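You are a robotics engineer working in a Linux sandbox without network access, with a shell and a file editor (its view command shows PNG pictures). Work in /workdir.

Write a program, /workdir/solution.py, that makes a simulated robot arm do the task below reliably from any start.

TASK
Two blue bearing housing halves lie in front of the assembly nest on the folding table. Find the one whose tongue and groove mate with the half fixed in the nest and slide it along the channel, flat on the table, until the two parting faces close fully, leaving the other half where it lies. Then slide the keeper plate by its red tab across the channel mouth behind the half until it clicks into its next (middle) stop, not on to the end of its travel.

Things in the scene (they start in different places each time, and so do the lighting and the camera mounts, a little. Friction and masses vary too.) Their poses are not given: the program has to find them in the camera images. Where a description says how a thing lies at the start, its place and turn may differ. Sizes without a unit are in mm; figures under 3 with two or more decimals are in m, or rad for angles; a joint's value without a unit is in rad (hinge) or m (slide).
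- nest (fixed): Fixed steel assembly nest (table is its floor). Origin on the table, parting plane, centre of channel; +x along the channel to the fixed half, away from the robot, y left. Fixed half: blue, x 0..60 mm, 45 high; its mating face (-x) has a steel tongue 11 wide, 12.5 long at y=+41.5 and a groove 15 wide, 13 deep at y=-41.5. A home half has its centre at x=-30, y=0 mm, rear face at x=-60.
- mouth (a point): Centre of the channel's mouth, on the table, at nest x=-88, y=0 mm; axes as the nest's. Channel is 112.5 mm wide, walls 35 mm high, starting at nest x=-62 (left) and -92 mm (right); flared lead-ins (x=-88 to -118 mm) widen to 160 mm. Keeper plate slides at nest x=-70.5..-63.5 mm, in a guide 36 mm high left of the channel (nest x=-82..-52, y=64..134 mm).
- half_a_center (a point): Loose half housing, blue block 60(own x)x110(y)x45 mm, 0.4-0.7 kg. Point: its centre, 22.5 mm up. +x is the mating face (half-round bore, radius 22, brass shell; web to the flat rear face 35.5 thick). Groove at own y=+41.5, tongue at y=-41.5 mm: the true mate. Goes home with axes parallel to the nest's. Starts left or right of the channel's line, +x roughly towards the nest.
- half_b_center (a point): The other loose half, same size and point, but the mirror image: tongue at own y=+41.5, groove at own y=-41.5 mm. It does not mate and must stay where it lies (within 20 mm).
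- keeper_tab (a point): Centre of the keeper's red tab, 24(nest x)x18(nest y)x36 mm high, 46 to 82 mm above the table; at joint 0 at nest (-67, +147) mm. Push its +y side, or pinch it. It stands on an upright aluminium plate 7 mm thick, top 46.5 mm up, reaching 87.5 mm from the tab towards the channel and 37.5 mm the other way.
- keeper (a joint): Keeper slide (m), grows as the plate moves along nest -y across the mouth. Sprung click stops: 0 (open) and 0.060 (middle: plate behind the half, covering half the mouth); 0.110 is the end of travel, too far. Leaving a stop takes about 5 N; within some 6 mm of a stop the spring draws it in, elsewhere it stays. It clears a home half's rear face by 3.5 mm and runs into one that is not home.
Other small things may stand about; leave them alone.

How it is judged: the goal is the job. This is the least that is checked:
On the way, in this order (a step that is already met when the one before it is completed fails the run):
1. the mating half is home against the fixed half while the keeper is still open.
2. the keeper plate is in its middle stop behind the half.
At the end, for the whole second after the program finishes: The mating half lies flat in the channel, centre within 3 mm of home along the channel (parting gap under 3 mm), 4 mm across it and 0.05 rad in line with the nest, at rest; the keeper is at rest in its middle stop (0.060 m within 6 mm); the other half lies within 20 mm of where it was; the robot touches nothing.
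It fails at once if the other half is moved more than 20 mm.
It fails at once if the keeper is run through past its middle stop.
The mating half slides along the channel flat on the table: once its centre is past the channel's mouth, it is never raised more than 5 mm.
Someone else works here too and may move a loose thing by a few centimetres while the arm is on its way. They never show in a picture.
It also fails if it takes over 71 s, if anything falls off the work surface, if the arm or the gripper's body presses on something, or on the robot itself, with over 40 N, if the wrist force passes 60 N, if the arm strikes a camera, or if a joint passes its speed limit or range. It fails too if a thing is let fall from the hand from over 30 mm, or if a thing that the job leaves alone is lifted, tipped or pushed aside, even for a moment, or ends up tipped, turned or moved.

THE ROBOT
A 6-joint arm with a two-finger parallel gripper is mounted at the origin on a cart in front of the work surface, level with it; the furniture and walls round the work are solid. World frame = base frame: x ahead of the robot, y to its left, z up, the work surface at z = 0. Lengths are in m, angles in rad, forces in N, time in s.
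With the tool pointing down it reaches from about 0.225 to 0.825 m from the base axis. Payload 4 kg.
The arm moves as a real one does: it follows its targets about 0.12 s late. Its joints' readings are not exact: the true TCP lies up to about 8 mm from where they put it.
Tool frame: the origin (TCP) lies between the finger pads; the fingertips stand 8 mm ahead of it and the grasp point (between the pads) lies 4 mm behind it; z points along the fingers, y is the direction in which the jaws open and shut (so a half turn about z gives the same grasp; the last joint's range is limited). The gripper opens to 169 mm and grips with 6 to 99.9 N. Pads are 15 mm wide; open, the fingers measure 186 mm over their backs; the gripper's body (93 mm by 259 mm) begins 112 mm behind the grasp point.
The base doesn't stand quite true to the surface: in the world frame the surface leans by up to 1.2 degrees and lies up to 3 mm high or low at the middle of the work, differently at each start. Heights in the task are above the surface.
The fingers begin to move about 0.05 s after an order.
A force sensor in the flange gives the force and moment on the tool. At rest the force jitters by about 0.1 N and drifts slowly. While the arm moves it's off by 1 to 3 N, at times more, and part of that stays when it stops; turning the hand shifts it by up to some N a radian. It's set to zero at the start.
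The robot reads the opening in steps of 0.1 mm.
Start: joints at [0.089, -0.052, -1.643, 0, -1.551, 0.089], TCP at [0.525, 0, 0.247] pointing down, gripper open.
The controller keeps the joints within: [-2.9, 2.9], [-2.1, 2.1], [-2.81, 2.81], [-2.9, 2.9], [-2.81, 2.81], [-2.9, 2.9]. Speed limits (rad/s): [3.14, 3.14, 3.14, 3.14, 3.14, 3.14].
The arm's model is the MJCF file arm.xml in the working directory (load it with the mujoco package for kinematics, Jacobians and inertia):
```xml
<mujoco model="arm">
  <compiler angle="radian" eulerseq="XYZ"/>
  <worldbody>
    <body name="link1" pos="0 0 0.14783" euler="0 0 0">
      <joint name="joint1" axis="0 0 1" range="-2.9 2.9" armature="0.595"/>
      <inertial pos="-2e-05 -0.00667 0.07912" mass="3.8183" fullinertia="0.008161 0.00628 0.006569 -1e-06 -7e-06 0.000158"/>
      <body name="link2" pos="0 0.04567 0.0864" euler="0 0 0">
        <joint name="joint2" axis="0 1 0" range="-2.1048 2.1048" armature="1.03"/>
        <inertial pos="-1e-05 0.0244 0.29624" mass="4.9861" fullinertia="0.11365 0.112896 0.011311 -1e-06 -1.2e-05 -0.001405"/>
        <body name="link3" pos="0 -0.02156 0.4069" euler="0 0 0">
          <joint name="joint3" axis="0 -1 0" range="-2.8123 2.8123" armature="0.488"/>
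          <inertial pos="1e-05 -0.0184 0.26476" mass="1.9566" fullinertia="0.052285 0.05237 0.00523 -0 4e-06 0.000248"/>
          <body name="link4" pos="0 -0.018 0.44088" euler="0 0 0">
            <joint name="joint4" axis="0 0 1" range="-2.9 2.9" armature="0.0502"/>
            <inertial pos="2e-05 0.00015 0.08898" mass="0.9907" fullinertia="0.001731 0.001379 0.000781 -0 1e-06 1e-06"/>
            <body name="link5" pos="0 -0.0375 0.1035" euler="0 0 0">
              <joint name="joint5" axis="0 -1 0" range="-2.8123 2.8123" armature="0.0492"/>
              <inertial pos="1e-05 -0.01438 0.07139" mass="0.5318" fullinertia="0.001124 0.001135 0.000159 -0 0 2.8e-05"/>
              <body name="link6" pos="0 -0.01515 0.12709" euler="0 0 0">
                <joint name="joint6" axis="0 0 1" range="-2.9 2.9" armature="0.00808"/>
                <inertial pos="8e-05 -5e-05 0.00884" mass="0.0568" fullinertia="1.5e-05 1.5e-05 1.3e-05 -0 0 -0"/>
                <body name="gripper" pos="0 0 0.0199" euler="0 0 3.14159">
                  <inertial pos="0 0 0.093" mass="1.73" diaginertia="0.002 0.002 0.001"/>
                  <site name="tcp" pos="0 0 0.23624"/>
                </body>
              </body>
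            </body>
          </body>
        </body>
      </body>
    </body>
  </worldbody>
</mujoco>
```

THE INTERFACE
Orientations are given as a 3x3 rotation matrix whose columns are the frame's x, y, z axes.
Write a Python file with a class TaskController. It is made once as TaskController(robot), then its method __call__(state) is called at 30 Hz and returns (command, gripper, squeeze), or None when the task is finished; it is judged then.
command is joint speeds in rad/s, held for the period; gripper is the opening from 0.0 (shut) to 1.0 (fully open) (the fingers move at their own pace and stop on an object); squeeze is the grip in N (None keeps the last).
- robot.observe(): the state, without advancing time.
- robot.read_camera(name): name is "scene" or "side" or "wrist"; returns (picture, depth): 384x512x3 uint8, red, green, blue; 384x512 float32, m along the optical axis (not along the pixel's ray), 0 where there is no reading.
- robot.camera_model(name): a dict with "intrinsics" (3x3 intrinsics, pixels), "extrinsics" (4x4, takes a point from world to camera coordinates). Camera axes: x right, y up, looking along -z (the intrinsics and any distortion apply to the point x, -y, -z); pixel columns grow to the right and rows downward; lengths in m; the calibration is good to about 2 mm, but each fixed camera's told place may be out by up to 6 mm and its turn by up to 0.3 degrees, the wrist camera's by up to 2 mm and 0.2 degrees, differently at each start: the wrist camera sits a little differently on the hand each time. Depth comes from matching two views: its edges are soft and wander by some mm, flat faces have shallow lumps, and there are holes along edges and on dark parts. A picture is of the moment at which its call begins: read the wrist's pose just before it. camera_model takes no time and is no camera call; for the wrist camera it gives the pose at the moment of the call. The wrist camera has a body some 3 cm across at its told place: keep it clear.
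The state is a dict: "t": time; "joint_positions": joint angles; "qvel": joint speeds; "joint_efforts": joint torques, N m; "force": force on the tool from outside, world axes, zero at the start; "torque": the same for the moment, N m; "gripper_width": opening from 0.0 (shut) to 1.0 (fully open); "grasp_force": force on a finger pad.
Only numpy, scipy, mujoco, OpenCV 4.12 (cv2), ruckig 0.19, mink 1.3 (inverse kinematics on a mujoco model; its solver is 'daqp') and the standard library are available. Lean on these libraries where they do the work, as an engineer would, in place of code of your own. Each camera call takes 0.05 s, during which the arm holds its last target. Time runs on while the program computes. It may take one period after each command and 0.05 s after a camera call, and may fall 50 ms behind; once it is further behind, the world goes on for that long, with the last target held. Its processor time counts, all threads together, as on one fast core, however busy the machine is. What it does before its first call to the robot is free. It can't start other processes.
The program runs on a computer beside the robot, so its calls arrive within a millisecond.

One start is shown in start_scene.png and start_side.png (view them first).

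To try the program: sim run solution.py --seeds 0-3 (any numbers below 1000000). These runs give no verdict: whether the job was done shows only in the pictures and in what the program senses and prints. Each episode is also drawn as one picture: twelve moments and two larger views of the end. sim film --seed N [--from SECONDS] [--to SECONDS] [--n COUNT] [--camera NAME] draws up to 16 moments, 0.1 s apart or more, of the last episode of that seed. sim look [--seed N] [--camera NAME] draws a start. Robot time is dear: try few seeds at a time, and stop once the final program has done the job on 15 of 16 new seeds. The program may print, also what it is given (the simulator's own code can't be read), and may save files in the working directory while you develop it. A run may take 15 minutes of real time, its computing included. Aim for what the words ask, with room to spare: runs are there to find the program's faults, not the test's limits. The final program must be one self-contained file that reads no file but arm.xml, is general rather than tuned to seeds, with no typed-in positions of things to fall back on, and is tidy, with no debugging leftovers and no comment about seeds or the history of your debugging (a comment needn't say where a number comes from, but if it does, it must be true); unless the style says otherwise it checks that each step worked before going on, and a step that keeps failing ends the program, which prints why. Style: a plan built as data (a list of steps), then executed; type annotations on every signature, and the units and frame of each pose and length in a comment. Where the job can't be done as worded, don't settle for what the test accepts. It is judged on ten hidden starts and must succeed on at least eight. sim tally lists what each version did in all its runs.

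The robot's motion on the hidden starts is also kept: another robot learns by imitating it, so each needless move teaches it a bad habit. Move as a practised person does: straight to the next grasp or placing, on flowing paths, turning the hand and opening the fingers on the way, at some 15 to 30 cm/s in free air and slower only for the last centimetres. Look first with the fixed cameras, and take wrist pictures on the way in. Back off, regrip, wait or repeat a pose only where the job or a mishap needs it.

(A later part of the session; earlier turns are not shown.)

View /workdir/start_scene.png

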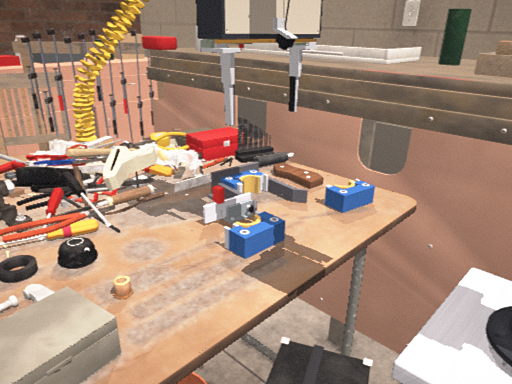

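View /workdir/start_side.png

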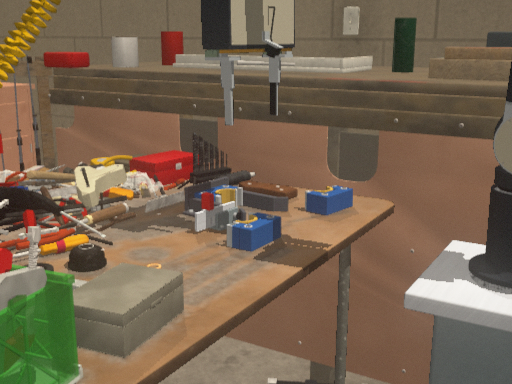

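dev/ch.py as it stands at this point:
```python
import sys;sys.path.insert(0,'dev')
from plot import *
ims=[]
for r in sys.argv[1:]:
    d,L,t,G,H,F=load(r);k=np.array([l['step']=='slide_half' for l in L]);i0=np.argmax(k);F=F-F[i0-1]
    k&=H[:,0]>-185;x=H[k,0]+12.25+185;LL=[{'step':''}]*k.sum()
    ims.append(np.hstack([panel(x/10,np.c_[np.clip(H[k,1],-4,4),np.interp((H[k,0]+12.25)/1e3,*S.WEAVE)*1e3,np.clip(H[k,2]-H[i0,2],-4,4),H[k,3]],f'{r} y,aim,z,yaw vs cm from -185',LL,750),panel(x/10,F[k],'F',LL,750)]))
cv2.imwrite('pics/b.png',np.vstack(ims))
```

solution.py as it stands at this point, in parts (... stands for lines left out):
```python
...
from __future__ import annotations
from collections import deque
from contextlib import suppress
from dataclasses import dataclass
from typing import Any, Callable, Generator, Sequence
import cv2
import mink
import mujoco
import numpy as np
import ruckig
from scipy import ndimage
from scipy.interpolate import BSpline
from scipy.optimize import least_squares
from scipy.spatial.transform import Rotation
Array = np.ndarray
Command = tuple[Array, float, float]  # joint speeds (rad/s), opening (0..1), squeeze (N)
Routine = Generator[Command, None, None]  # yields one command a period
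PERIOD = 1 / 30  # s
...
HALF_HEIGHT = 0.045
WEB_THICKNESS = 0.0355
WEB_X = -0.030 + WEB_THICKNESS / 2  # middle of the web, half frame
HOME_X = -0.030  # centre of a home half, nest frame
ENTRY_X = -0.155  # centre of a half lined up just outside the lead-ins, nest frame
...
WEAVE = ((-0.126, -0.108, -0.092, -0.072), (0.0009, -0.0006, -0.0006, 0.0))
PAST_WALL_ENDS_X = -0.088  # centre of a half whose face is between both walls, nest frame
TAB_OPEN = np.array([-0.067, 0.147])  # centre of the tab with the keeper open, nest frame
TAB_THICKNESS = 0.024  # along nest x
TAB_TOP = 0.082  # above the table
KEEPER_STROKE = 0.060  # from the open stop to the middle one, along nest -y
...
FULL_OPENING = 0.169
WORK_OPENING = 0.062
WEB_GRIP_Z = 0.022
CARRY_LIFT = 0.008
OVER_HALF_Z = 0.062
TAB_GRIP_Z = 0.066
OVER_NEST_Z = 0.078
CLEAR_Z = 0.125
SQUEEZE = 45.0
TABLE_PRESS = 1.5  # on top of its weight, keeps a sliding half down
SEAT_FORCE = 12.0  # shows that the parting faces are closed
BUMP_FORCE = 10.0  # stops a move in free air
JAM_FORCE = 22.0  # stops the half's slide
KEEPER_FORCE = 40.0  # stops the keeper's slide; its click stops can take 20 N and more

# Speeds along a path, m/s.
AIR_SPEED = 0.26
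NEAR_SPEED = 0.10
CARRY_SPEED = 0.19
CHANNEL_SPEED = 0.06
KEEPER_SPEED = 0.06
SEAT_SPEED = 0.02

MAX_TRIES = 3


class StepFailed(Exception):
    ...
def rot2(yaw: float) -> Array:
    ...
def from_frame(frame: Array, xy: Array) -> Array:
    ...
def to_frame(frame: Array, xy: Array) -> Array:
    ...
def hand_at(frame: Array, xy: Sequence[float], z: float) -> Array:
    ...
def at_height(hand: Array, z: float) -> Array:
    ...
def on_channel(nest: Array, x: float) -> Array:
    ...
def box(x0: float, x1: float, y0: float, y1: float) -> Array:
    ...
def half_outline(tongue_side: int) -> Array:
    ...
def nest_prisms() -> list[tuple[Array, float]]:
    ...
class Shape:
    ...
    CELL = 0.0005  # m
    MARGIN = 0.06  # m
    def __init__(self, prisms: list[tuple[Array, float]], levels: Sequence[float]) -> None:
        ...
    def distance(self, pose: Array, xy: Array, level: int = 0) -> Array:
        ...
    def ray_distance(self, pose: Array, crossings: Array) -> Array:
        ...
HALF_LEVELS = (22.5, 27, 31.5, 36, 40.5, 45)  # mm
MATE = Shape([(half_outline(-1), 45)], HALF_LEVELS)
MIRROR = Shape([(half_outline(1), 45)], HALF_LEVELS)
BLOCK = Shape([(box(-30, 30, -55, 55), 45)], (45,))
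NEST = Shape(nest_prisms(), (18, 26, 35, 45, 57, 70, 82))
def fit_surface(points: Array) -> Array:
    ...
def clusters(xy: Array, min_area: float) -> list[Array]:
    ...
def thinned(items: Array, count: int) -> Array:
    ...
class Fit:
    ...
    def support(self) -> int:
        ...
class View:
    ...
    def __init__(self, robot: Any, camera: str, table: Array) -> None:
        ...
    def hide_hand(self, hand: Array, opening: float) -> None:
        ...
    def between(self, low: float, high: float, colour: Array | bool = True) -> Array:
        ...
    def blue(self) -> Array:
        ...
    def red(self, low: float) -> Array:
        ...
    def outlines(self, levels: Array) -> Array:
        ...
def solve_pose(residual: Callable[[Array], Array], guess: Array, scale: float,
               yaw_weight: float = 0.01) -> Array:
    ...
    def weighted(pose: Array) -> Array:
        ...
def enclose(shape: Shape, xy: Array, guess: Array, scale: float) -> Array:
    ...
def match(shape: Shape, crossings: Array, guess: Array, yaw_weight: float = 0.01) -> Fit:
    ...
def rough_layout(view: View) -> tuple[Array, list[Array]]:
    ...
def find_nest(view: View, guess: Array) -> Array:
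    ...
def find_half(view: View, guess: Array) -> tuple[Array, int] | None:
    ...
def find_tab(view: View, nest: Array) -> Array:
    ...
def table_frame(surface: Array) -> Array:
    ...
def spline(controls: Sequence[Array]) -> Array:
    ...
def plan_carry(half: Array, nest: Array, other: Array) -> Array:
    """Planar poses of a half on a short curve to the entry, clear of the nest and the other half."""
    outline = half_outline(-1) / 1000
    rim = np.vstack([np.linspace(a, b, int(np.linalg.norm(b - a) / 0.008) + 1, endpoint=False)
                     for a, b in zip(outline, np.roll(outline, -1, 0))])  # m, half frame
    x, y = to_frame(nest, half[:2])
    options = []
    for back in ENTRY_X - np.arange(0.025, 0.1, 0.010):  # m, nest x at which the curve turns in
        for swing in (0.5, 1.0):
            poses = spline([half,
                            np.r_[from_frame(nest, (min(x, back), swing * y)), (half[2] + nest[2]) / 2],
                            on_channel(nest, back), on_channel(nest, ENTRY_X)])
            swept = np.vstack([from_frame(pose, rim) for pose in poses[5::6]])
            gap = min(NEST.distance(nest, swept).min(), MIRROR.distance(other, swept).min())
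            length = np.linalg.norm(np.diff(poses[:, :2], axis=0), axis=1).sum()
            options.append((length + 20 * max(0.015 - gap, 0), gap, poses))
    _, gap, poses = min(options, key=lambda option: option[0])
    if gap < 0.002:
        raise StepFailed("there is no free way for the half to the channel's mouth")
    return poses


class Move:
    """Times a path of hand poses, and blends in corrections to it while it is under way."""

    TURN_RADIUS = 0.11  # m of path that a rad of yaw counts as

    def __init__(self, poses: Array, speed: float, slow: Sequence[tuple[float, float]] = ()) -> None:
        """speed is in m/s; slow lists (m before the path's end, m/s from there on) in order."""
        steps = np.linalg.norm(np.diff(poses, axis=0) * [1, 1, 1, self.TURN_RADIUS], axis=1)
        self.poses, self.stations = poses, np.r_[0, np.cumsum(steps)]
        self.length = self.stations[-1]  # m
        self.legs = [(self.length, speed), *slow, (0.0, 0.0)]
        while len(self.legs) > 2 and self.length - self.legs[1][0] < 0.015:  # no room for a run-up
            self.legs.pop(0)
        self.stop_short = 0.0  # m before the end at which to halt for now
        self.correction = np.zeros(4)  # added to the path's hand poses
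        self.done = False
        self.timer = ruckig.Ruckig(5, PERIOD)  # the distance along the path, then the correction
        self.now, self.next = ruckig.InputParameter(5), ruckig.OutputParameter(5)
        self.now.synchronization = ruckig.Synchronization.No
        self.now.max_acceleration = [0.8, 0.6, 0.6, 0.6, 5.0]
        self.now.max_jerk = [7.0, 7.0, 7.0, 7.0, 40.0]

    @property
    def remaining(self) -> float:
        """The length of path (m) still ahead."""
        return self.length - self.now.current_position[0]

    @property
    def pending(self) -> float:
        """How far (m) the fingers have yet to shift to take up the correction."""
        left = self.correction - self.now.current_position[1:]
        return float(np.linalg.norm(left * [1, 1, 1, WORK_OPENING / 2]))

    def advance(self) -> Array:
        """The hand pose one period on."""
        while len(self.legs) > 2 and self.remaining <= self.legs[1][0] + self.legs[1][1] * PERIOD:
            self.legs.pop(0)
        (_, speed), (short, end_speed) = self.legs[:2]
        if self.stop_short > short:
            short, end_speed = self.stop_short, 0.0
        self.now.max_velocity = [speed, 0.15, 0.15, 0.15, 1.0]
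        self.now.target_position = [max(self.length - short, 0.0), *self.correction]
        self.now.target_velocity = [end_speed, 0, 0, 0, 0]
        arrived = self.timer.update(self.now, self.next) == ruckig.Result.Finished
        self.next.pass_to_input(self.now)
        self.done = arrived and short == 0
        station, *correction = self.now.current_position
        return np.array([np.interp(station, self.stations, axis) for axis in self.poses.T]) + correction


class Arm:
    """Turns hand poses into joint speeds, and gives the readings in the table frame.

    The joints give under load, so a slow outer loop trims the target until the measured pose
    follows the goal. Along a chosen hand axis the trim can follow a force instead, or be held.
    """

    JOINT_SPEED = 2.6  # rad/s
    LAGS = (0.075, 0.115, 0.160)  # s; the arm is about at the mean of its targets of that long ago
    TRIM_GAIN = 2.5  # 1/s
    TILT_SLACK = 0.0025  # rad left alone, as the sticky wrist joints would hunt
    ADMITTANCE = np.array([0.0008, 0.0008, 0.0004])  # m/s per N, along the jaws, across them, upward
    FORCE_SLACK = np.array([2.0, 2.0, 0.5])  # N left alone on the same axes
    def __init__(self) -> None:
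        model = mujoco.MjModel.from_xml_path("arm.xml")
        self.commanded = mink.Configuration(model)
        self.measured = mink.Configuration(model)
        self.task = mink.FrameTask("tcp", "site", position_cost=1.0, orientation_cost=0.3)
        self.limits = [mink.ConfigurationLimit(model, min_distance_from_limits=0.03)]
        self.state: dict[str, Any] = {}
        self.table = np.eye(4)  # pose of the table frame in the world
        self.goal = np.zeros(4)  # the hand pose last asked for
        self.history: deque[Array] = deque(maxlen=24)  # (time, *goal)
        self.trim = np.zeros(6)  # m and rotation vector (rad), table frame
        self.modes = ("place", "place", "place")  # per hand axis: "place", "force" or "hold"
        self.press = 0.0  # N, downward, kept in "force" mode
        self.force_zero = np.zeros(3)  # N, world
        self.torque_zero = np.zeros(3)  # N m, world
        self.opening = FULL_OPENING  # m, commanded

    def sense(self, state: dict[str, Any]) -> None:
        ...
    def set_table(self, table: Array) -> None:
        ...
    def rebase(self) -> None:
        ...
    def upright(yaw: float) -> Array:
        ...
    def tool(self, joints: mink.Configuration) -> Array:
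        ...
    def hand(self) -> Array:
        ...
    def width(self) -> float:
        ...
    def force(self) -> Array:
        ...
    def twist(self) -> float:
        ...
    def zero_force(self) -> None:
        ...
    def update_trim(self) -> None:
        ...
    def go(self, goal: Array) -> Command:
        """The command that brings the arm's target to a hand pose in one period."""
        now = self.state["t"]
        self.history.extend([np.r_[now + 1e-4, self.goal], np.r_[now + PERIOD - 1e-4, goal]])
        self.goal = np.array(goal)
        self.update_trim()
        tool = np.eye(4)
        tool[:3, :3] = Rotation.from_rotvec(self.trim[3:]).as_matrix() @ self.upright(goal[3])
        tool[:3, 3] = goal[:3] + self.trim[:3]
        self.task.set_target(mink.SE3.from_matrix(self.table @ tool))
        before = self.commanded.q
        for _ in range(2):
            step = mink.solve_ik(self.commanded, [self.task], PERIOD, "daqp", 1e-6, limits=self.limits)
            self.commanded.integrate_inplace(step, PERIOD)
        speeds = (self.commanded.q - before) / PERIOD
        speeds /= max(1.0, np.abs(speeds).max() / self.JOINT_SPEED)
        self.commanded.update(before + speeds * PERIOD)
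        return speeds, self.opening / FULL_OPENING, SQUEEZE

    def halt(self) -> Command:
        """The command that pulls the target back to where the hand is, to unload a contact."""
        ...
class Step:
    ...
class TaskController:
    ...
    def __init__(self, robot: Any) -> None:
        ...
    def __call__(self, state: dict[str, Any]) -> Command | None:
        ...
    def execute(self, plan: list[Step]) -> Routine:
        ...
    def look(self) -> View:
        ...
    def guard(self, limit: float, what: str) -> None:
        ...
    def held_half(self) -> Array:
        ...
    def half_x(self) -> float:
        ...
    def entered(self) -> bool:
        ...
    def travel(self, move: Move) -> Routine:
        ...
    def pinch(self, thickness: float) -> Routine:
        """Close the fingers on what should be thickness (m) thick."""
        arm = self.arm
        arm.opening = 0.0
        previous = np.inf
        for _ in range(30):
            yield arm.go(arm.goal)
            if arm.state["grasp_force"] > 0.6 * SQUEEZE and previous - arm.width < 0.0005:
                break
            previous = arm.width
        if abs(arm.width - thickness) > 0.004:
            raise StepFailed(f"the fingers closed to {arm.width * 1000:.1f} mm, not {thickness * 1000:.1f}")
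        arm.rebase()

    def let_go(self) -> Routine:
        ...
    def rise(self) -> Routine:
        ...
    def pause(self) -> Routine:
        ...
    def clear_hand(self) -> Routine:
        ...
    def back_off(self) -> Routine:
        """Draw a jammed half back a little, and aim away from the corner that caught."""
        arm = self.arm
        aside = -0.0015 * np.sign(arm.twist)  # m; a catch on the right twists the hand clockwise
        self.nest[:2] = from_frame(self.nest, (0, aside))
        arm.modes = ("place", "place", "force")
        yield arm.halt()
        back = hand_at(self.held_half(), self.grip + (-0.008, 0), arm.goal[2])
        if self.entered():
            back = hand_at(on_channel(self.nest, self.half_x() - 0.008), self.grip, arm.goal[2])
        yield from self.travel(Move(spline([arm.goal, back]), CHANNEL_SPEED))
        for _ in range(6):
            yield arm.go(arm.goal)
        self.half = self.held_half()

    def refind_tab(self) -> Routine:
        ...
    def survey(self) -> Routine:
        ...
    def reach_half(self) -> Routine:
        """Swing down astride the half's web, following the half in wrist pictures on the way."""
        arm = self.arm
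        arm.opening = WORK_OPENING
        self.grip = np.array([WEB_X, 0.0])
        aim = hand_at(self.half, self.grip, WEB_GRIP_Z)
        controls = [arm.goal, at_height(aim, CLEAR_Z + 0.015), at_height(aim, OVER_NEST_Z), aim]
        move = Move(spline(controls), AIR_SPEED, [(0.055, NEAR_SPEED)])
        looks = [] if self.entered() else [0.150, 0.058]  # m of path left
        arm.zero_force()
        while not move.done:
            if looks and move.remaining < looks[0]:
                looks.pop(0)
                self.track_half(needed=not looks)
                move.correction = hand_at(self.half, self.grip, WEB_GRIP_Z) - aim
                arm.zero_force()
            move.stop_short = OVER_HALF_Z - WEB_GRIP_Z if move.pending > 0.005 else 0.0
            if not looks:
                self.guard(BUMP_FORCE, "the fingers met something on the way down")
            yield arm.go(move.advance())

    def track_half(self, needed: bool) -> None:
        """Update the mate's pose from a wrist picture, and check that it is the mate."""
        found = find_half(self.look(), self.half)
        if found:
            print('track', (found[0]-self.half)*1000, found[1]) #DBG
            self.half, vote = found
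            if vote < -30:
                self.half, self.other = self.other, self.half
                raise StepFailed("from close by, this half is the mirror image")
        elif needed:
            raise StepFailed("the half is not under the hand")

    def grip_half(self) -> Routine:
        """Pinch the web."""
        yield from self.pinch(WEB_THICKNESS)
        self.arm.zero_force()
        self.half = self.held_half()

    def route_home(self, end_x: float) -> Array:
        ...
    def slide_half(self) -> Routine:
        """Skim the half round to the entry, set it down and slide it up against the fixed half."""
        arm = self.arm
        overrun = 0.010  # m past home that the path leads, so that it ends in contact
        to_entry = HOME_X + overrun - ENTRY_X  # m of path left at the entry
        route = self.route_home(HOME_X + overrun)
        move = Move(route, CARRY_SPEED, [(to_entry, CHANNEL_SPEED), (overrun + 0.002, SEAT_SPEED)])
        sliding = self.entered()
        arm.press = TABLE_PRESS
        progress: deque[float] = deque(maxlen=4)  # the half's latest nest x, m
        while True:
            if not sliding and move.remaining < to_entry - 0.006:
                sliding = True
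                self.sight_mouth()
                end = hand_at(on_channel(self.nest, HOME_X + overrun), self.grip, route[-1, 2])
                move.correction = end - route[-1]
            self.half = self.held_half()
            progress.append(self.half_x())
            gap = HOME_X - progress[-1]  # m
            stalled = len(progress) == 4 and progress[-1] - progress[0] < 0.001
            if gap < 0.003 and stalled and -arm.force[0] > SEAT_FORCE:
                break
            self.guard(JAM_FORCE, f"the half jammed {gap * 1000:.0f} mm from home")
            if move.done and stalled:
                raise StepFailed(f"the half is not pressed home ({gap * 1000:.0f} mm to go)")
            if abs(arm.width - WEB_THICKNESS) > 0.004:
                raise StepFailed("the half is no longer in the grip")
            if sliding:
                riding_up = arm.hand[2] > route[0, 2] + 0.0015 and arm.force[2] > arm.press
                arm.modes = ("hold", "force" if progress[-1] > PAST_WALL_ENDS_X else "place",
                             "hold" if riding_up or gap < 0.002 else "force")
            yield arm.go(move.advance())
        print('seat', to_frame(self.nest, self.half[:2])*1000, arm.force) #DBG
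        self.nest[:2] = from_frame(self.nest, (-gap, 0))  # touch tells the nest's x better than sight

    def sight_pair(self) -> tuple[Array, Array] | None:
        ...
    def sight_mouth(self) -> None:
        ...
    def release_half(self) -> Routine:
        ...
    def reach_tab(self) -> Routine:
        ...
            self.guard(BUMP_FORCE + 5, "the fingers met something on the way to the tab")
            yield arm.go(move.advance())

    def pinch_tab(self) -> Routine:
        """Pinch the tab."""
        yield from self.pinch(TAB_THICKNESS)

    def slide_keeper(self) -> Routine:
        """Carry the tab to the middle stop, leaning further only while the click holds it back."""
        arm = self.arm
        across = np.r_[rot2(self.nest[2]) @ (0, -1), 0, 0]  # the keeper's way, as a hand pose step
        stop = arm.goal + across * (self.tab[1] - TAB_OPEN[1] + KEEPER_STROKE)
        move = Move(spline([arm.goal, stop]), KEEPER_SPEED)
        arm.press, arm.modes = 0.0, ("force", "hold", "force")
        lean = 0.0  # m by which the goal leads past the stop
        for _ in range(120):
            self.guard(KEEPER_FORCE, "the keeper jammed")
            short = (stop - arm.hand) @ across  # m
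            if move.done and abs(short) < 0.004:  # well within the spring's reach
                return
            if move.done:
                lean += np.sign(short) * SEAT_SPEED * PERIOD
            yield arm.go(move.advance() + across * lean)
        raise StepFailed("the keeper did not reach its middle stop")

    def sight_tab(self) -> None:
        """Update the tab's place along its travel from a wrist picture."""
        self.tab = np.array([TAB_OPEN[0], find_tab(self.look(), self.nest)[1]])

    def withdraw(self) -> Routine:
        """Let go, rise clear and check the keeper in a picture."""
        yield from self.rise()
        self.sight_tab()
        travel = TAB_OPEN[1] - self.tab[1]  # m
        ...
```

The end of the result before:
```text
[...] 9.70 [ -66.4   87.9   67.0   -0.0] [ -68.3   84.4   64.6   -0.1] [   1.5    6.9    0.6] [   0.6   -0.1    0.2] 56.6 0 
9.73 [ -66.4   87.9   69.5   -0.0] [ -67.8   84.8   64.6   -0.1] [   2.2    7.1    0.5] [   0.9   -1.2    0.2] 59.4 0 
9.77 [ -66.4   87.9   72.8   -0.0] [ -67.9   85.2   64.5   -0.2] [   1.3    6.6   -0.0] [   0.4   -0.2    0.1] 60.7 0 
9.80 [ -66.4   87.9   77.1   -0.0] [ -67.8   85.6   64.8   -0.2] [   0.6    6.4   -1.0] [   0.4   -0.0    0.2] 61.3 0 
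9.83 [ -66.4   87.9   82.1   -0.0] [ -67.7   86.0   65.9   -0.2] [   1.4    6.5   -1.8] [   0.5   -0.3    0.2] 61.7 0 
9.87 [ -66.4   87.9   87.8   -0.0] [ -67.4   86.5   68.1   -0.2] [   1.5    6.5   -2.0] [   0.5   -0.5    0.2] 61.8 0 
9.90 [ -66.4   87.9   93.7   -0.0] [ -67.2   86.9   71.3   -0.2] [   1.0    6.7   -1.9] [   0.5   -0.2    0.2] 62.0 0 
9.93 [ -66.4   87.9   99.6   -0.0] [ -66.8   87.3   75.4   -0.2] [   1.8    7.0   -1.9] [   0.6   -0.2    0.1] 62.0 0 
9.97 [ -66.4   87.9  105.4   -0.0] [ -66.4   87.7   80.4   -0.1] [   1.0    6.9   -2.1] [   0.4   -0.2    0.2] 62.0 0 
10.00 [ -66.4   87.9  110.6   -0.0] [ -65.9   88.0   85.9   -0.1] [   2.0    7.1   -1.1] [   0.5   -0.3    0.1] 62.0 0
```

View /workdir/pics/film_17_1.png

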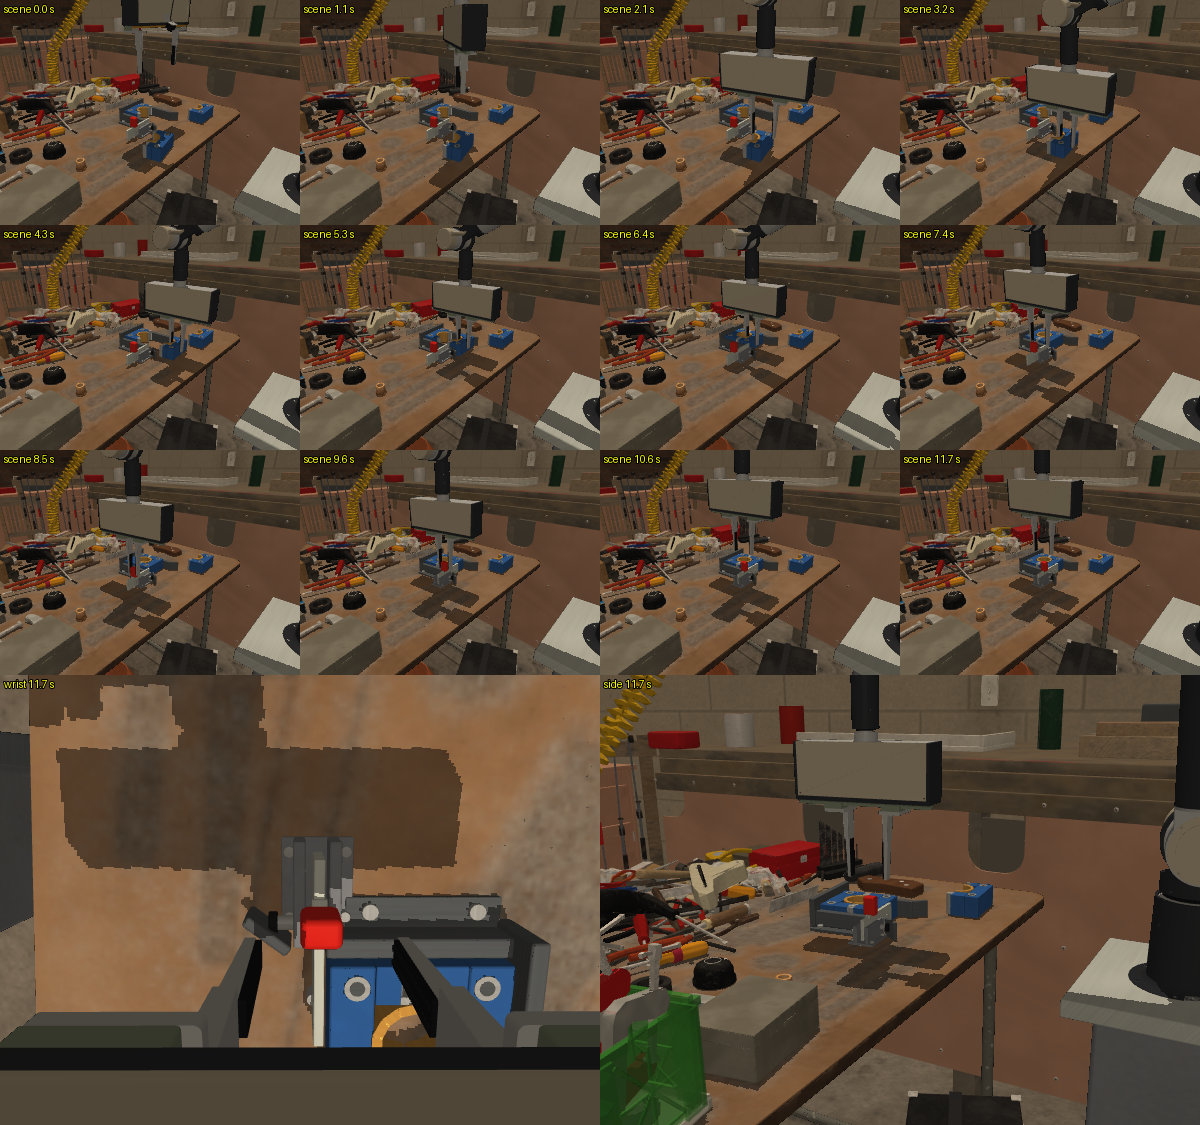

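```bash
cd /workdir; python - <<'E'
exec(open('dev/ed.py').read())
rep("SQUEEZE = 45.0","SQUEEZE = 60.0")
rep("KEEPER_FORCE = 40.0  # stops the keeper's slide; its click stops can take 20 N and more","KEEPER_FORCE = 52.0  # stops the keeper's slide; a stiff click stop can take over 35 N")
rep("KEEPER_SPEED = 0.06","KEEPER_SPEED = 0.055")
rep("0.0008, 0.0004])","0.0008, 0.0006])")
rep("    TRIM_GAIN =","    STICTION = np.array([10, 10, 12, 15, 18, 8]) * 1e-4  # rad by which friction holds each joint back\n    TRIM_GAIN =")
rep("        self.modes = (\"place\", \"place\", \"place\")  # per","        self.lead = np.zeros(6)  # rad added to the joint targets against stiction\n        self.modes = (\"place\", \"place\", \"place\")  # per")
rep('''        self.commanded.update(before + speeds * PERIOD)
''','''        self.commanded.update(before + speeds * PERIOD)
        lead = np.clip(self.lead + 1.5 * speeds * PERIOD, -self.STICTION, self.STICTION)
        speeds += (lead - self.lead) / PERIOD
        self.lead = lead
''')
rep('''            yield arm.go(arm.goal)
            if arm.state["grasp_force"]''','''            if arm.width > thickness + 0.012:
                arm.zero_force()
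            yield arm.go(arm.goal)
            if arm.state["grasp_force"]''')
rep('''        yield from self.pinch(WEB_THICKNESS)
        self.arm.zero_force()
''','''        yield from self.pinch(WEB_THICKNESS)
''')
rep("        arm.press = TABLE_PRESS\n",'        arm.press, arm.modes = TABLE_PRESS, ("place", "place", "hold")\n')
rep("self.track_half(needed=not looks)","self.track_half(last=not looks)")
between("    def track_half","    def grip_half",'''    def track_half(self, last: bool) -> None:
        """Update the mate's pose from a wrist picture, and check that it is the mate.

        The last picture must show it. That one also refines the nest's place, as the camera's
        errors have turned with the hand since the survey.
        """
        view = self.look()
        found = find_half(view, self.half)
        if found:
            print('track', (found[0]-self.half)*1000, found[1]) #DBG
            self.half, vote = found
            if vote < -30:
                self.half, self.other = self.other, self.half
                raise StepFailed("from close by, this half is the mirror image")
        if last:
            if not found:
                raise StepFailed("the half is not under the hand")
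            nest = match(NEST, view.outlines(NEST.levels), self.nest, yaw_weight=5.0)
            print('nest', to_frame(self.nest, nest.pose[:2])*1000, nest.support, len(nest.misses)) #DBG
            if nest.support > 150:
                self.nest[:2] = nest.pose[:2]

''')
between("    def slide_keeper","    def sight_tab",'''    def slide_keeper(self) -> Routine:
        """Carry the tab to the middle stop, the more gently the harder a click holds it back."""
        arm = self.arm
        start = arm.goal
        way = np.r_[rot2(self.nest[2]) @ (0, -1), 0, 0]  # nest -y as a change of hand pose
        stroke = self.tab[1] - TAB_OPEN[1] + KEEPER_STROKE  # m
        arm.press, arm.modes = 0.0, ("force", "hold", "force")
        asked, speed = 0.0, 0.0  # m and m/s along the way
        for _ in range(150):
            self.guard(KEEPER_FORCE, "the keeper jammed")
            short = stroke - (arm.hand - start) @ way  # m
            if abs(short) < 0.004:  # well within the spring's reach
                return
            pace = np.clip((KEEPER_FORCE - 10 - abs(arm.force[1])) / 27, 0.2, 1.0)
            if (stroke - asked) * short < 0:  # the arm gives, so the goal has to lead past the stop
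                pace = min(pace, 0.4)
            speed += (np.sign(short) * pace * KEEPER_SPEED - speed) / 2
            asked += speed * PERIOD
            yield arm.go(start + way * asked)
        raise StepFailed("the keeper did not reach its middle stop")

''')
save()
E
sim run dev/wrap.py --seeds 3-6; python dev/ch.py 11 12 13 14; python dev/plot.py 12
```

View /workdir/pics/b.png

View /workdir/pics/a.png

```text
seed 3: ran (11.42 s)
  peaks (forces smoothed over 0.04 s; joint_speed as a share of its limit): {'wrist_N': 21.94, 'joint_speed': 0.42}
  printed:
    track [-0.482   1.7785  2.4932] 151
    track [-0.6107  0.0961 -5.022 ] 114
    nest [0.5893 2.307 ] 332 415
    pair [-2.4745 -0.062 ] 702 702 [-0.4498 -0.114 ] 668 677 [-150.2087    1.1936]
    seat [-29.9407  -0.2291] [-12.4784  -0.8679   7.2133]
    pair [-0.0746 -0.2457] 1529 2529 [-5.0952 -0.2411] 283 388 [-30.1363   0.083 ]
    keeper 0.05931666209763037
    Done: the half is home and the keeper is in its middle stop.
    other moved [-0.114  -4.8519] 602 587 start [-185.9117  164.1037] [-182.4498 -169.3655]
    log 11
seed 4: ran (11.64 s, 0.06 s of it while the program computed)
  peaks (forces smoothed over 0.04 s; joint_speed as a share of its limit): {'wrist_N': 27.74, 'joint_speed': 0.59}
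  printed:
    track [-2.3312  1.9415  6.5307] 62
    track [ -0.989    0.0872 -10.076 ] 107
    nest [-3.0824  1.6201] 470 470
    pair [0.4376 1.2366] 693 693 [-0.5865 -0.5092] 652 655 [-153.4948    1.0213]
    seat [-29.6719  -0.414 ] [-12.0005  -1.4172   5.9965]
    pair [-0.3567 -0.2697] 1580 2548 [-4.8812  0.1841] 271 404 [-30.0719   0.0919]
    keeper 0.05985647655167822
    Done: the half is home and the keeper is in its middle stop.
    other moved [-0.1002  2.1998] 1045 1080 start [-181.6207 -162.3298] [-191.9927  142.7918]
    log 12
seed 5: ran (13.01 s, 0.06 s of it while the program computed)
  peaks (forces smoothed over 0.04 s; joint_speed as a share of its limit): {'wrist_N': 37.46, 'joint_speed': 0.49}
  printed:
    track [-1.0914  3.3586 -2.5073] 147
    track [-1.062   1.2784 -4.1984] 118
    nest [-1.7616  4.2349] 376 434
    'slide the half home' failed at 3.9 s: the half jammed 132 mm from home (23 N)
    pair [-1.5003  1.1683] 670 680 [-0.8286  0.463 ] 654 657 [-153.6088    0.0202]
    seat [-30.4258  -0.0604] [-12.6362  -0.1662   5.2966]
    pair [0.1101 0.4607] 1519 2502 [-5.4049  0.4564] 292 436 [-30.4587  -0.1144]
    keeper 0.059837896528671664
    Done: the half is home and the keeper is in its middle stop.
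    other moved [-0.5064 -1.5582] 543 543 start [-185.7696  163.9078] [-175.7385 -170.1552]
    log 14
seed 6: ran (11.32 s)
  peaks (forces smoothed over 0.04 s; joint_speed as a share of its limit): {'wrist_N': 22.21, 'joint_speed': 0.65}
  printed:
    track [-1.2303  0.8797 -6.6769] 69
    track [-0.9059  0.3468  8.0195] 104
    nest [-1.5384  1.8295] 332 332
    pair [0.5842 1.3686] 641 645 [0.1848 0.5848] 672 672 [-151.2248    0.5389]
    seat [-29.6828  -0.586 ] [-13.5739   1.7265   8.2222]
    pair [ 0.2944 -0.2839] 1543 2525 [-4.5592  0.7527] 279 432 [-29.8959   0.3865]
    keeper 0.059746868068807246
    Done: the half is home and the keeper is in its middle stop.
    other moved [-0.0765  1.3504] 1583 1615 start [-203.0285 -162.6523] [-198.0854  161.9048]
    log 13
seed 3 drawn, picture: /workdir/pics/film_21_3.png
seed 4 drawn, picture: /workdir/pics/film_21_4.png
seed 5 drawn, picture: /workdir/pics/film_21_5.png
seed 6 drawn, picture: /workdir/pics/film_21_6.png
4 run
```

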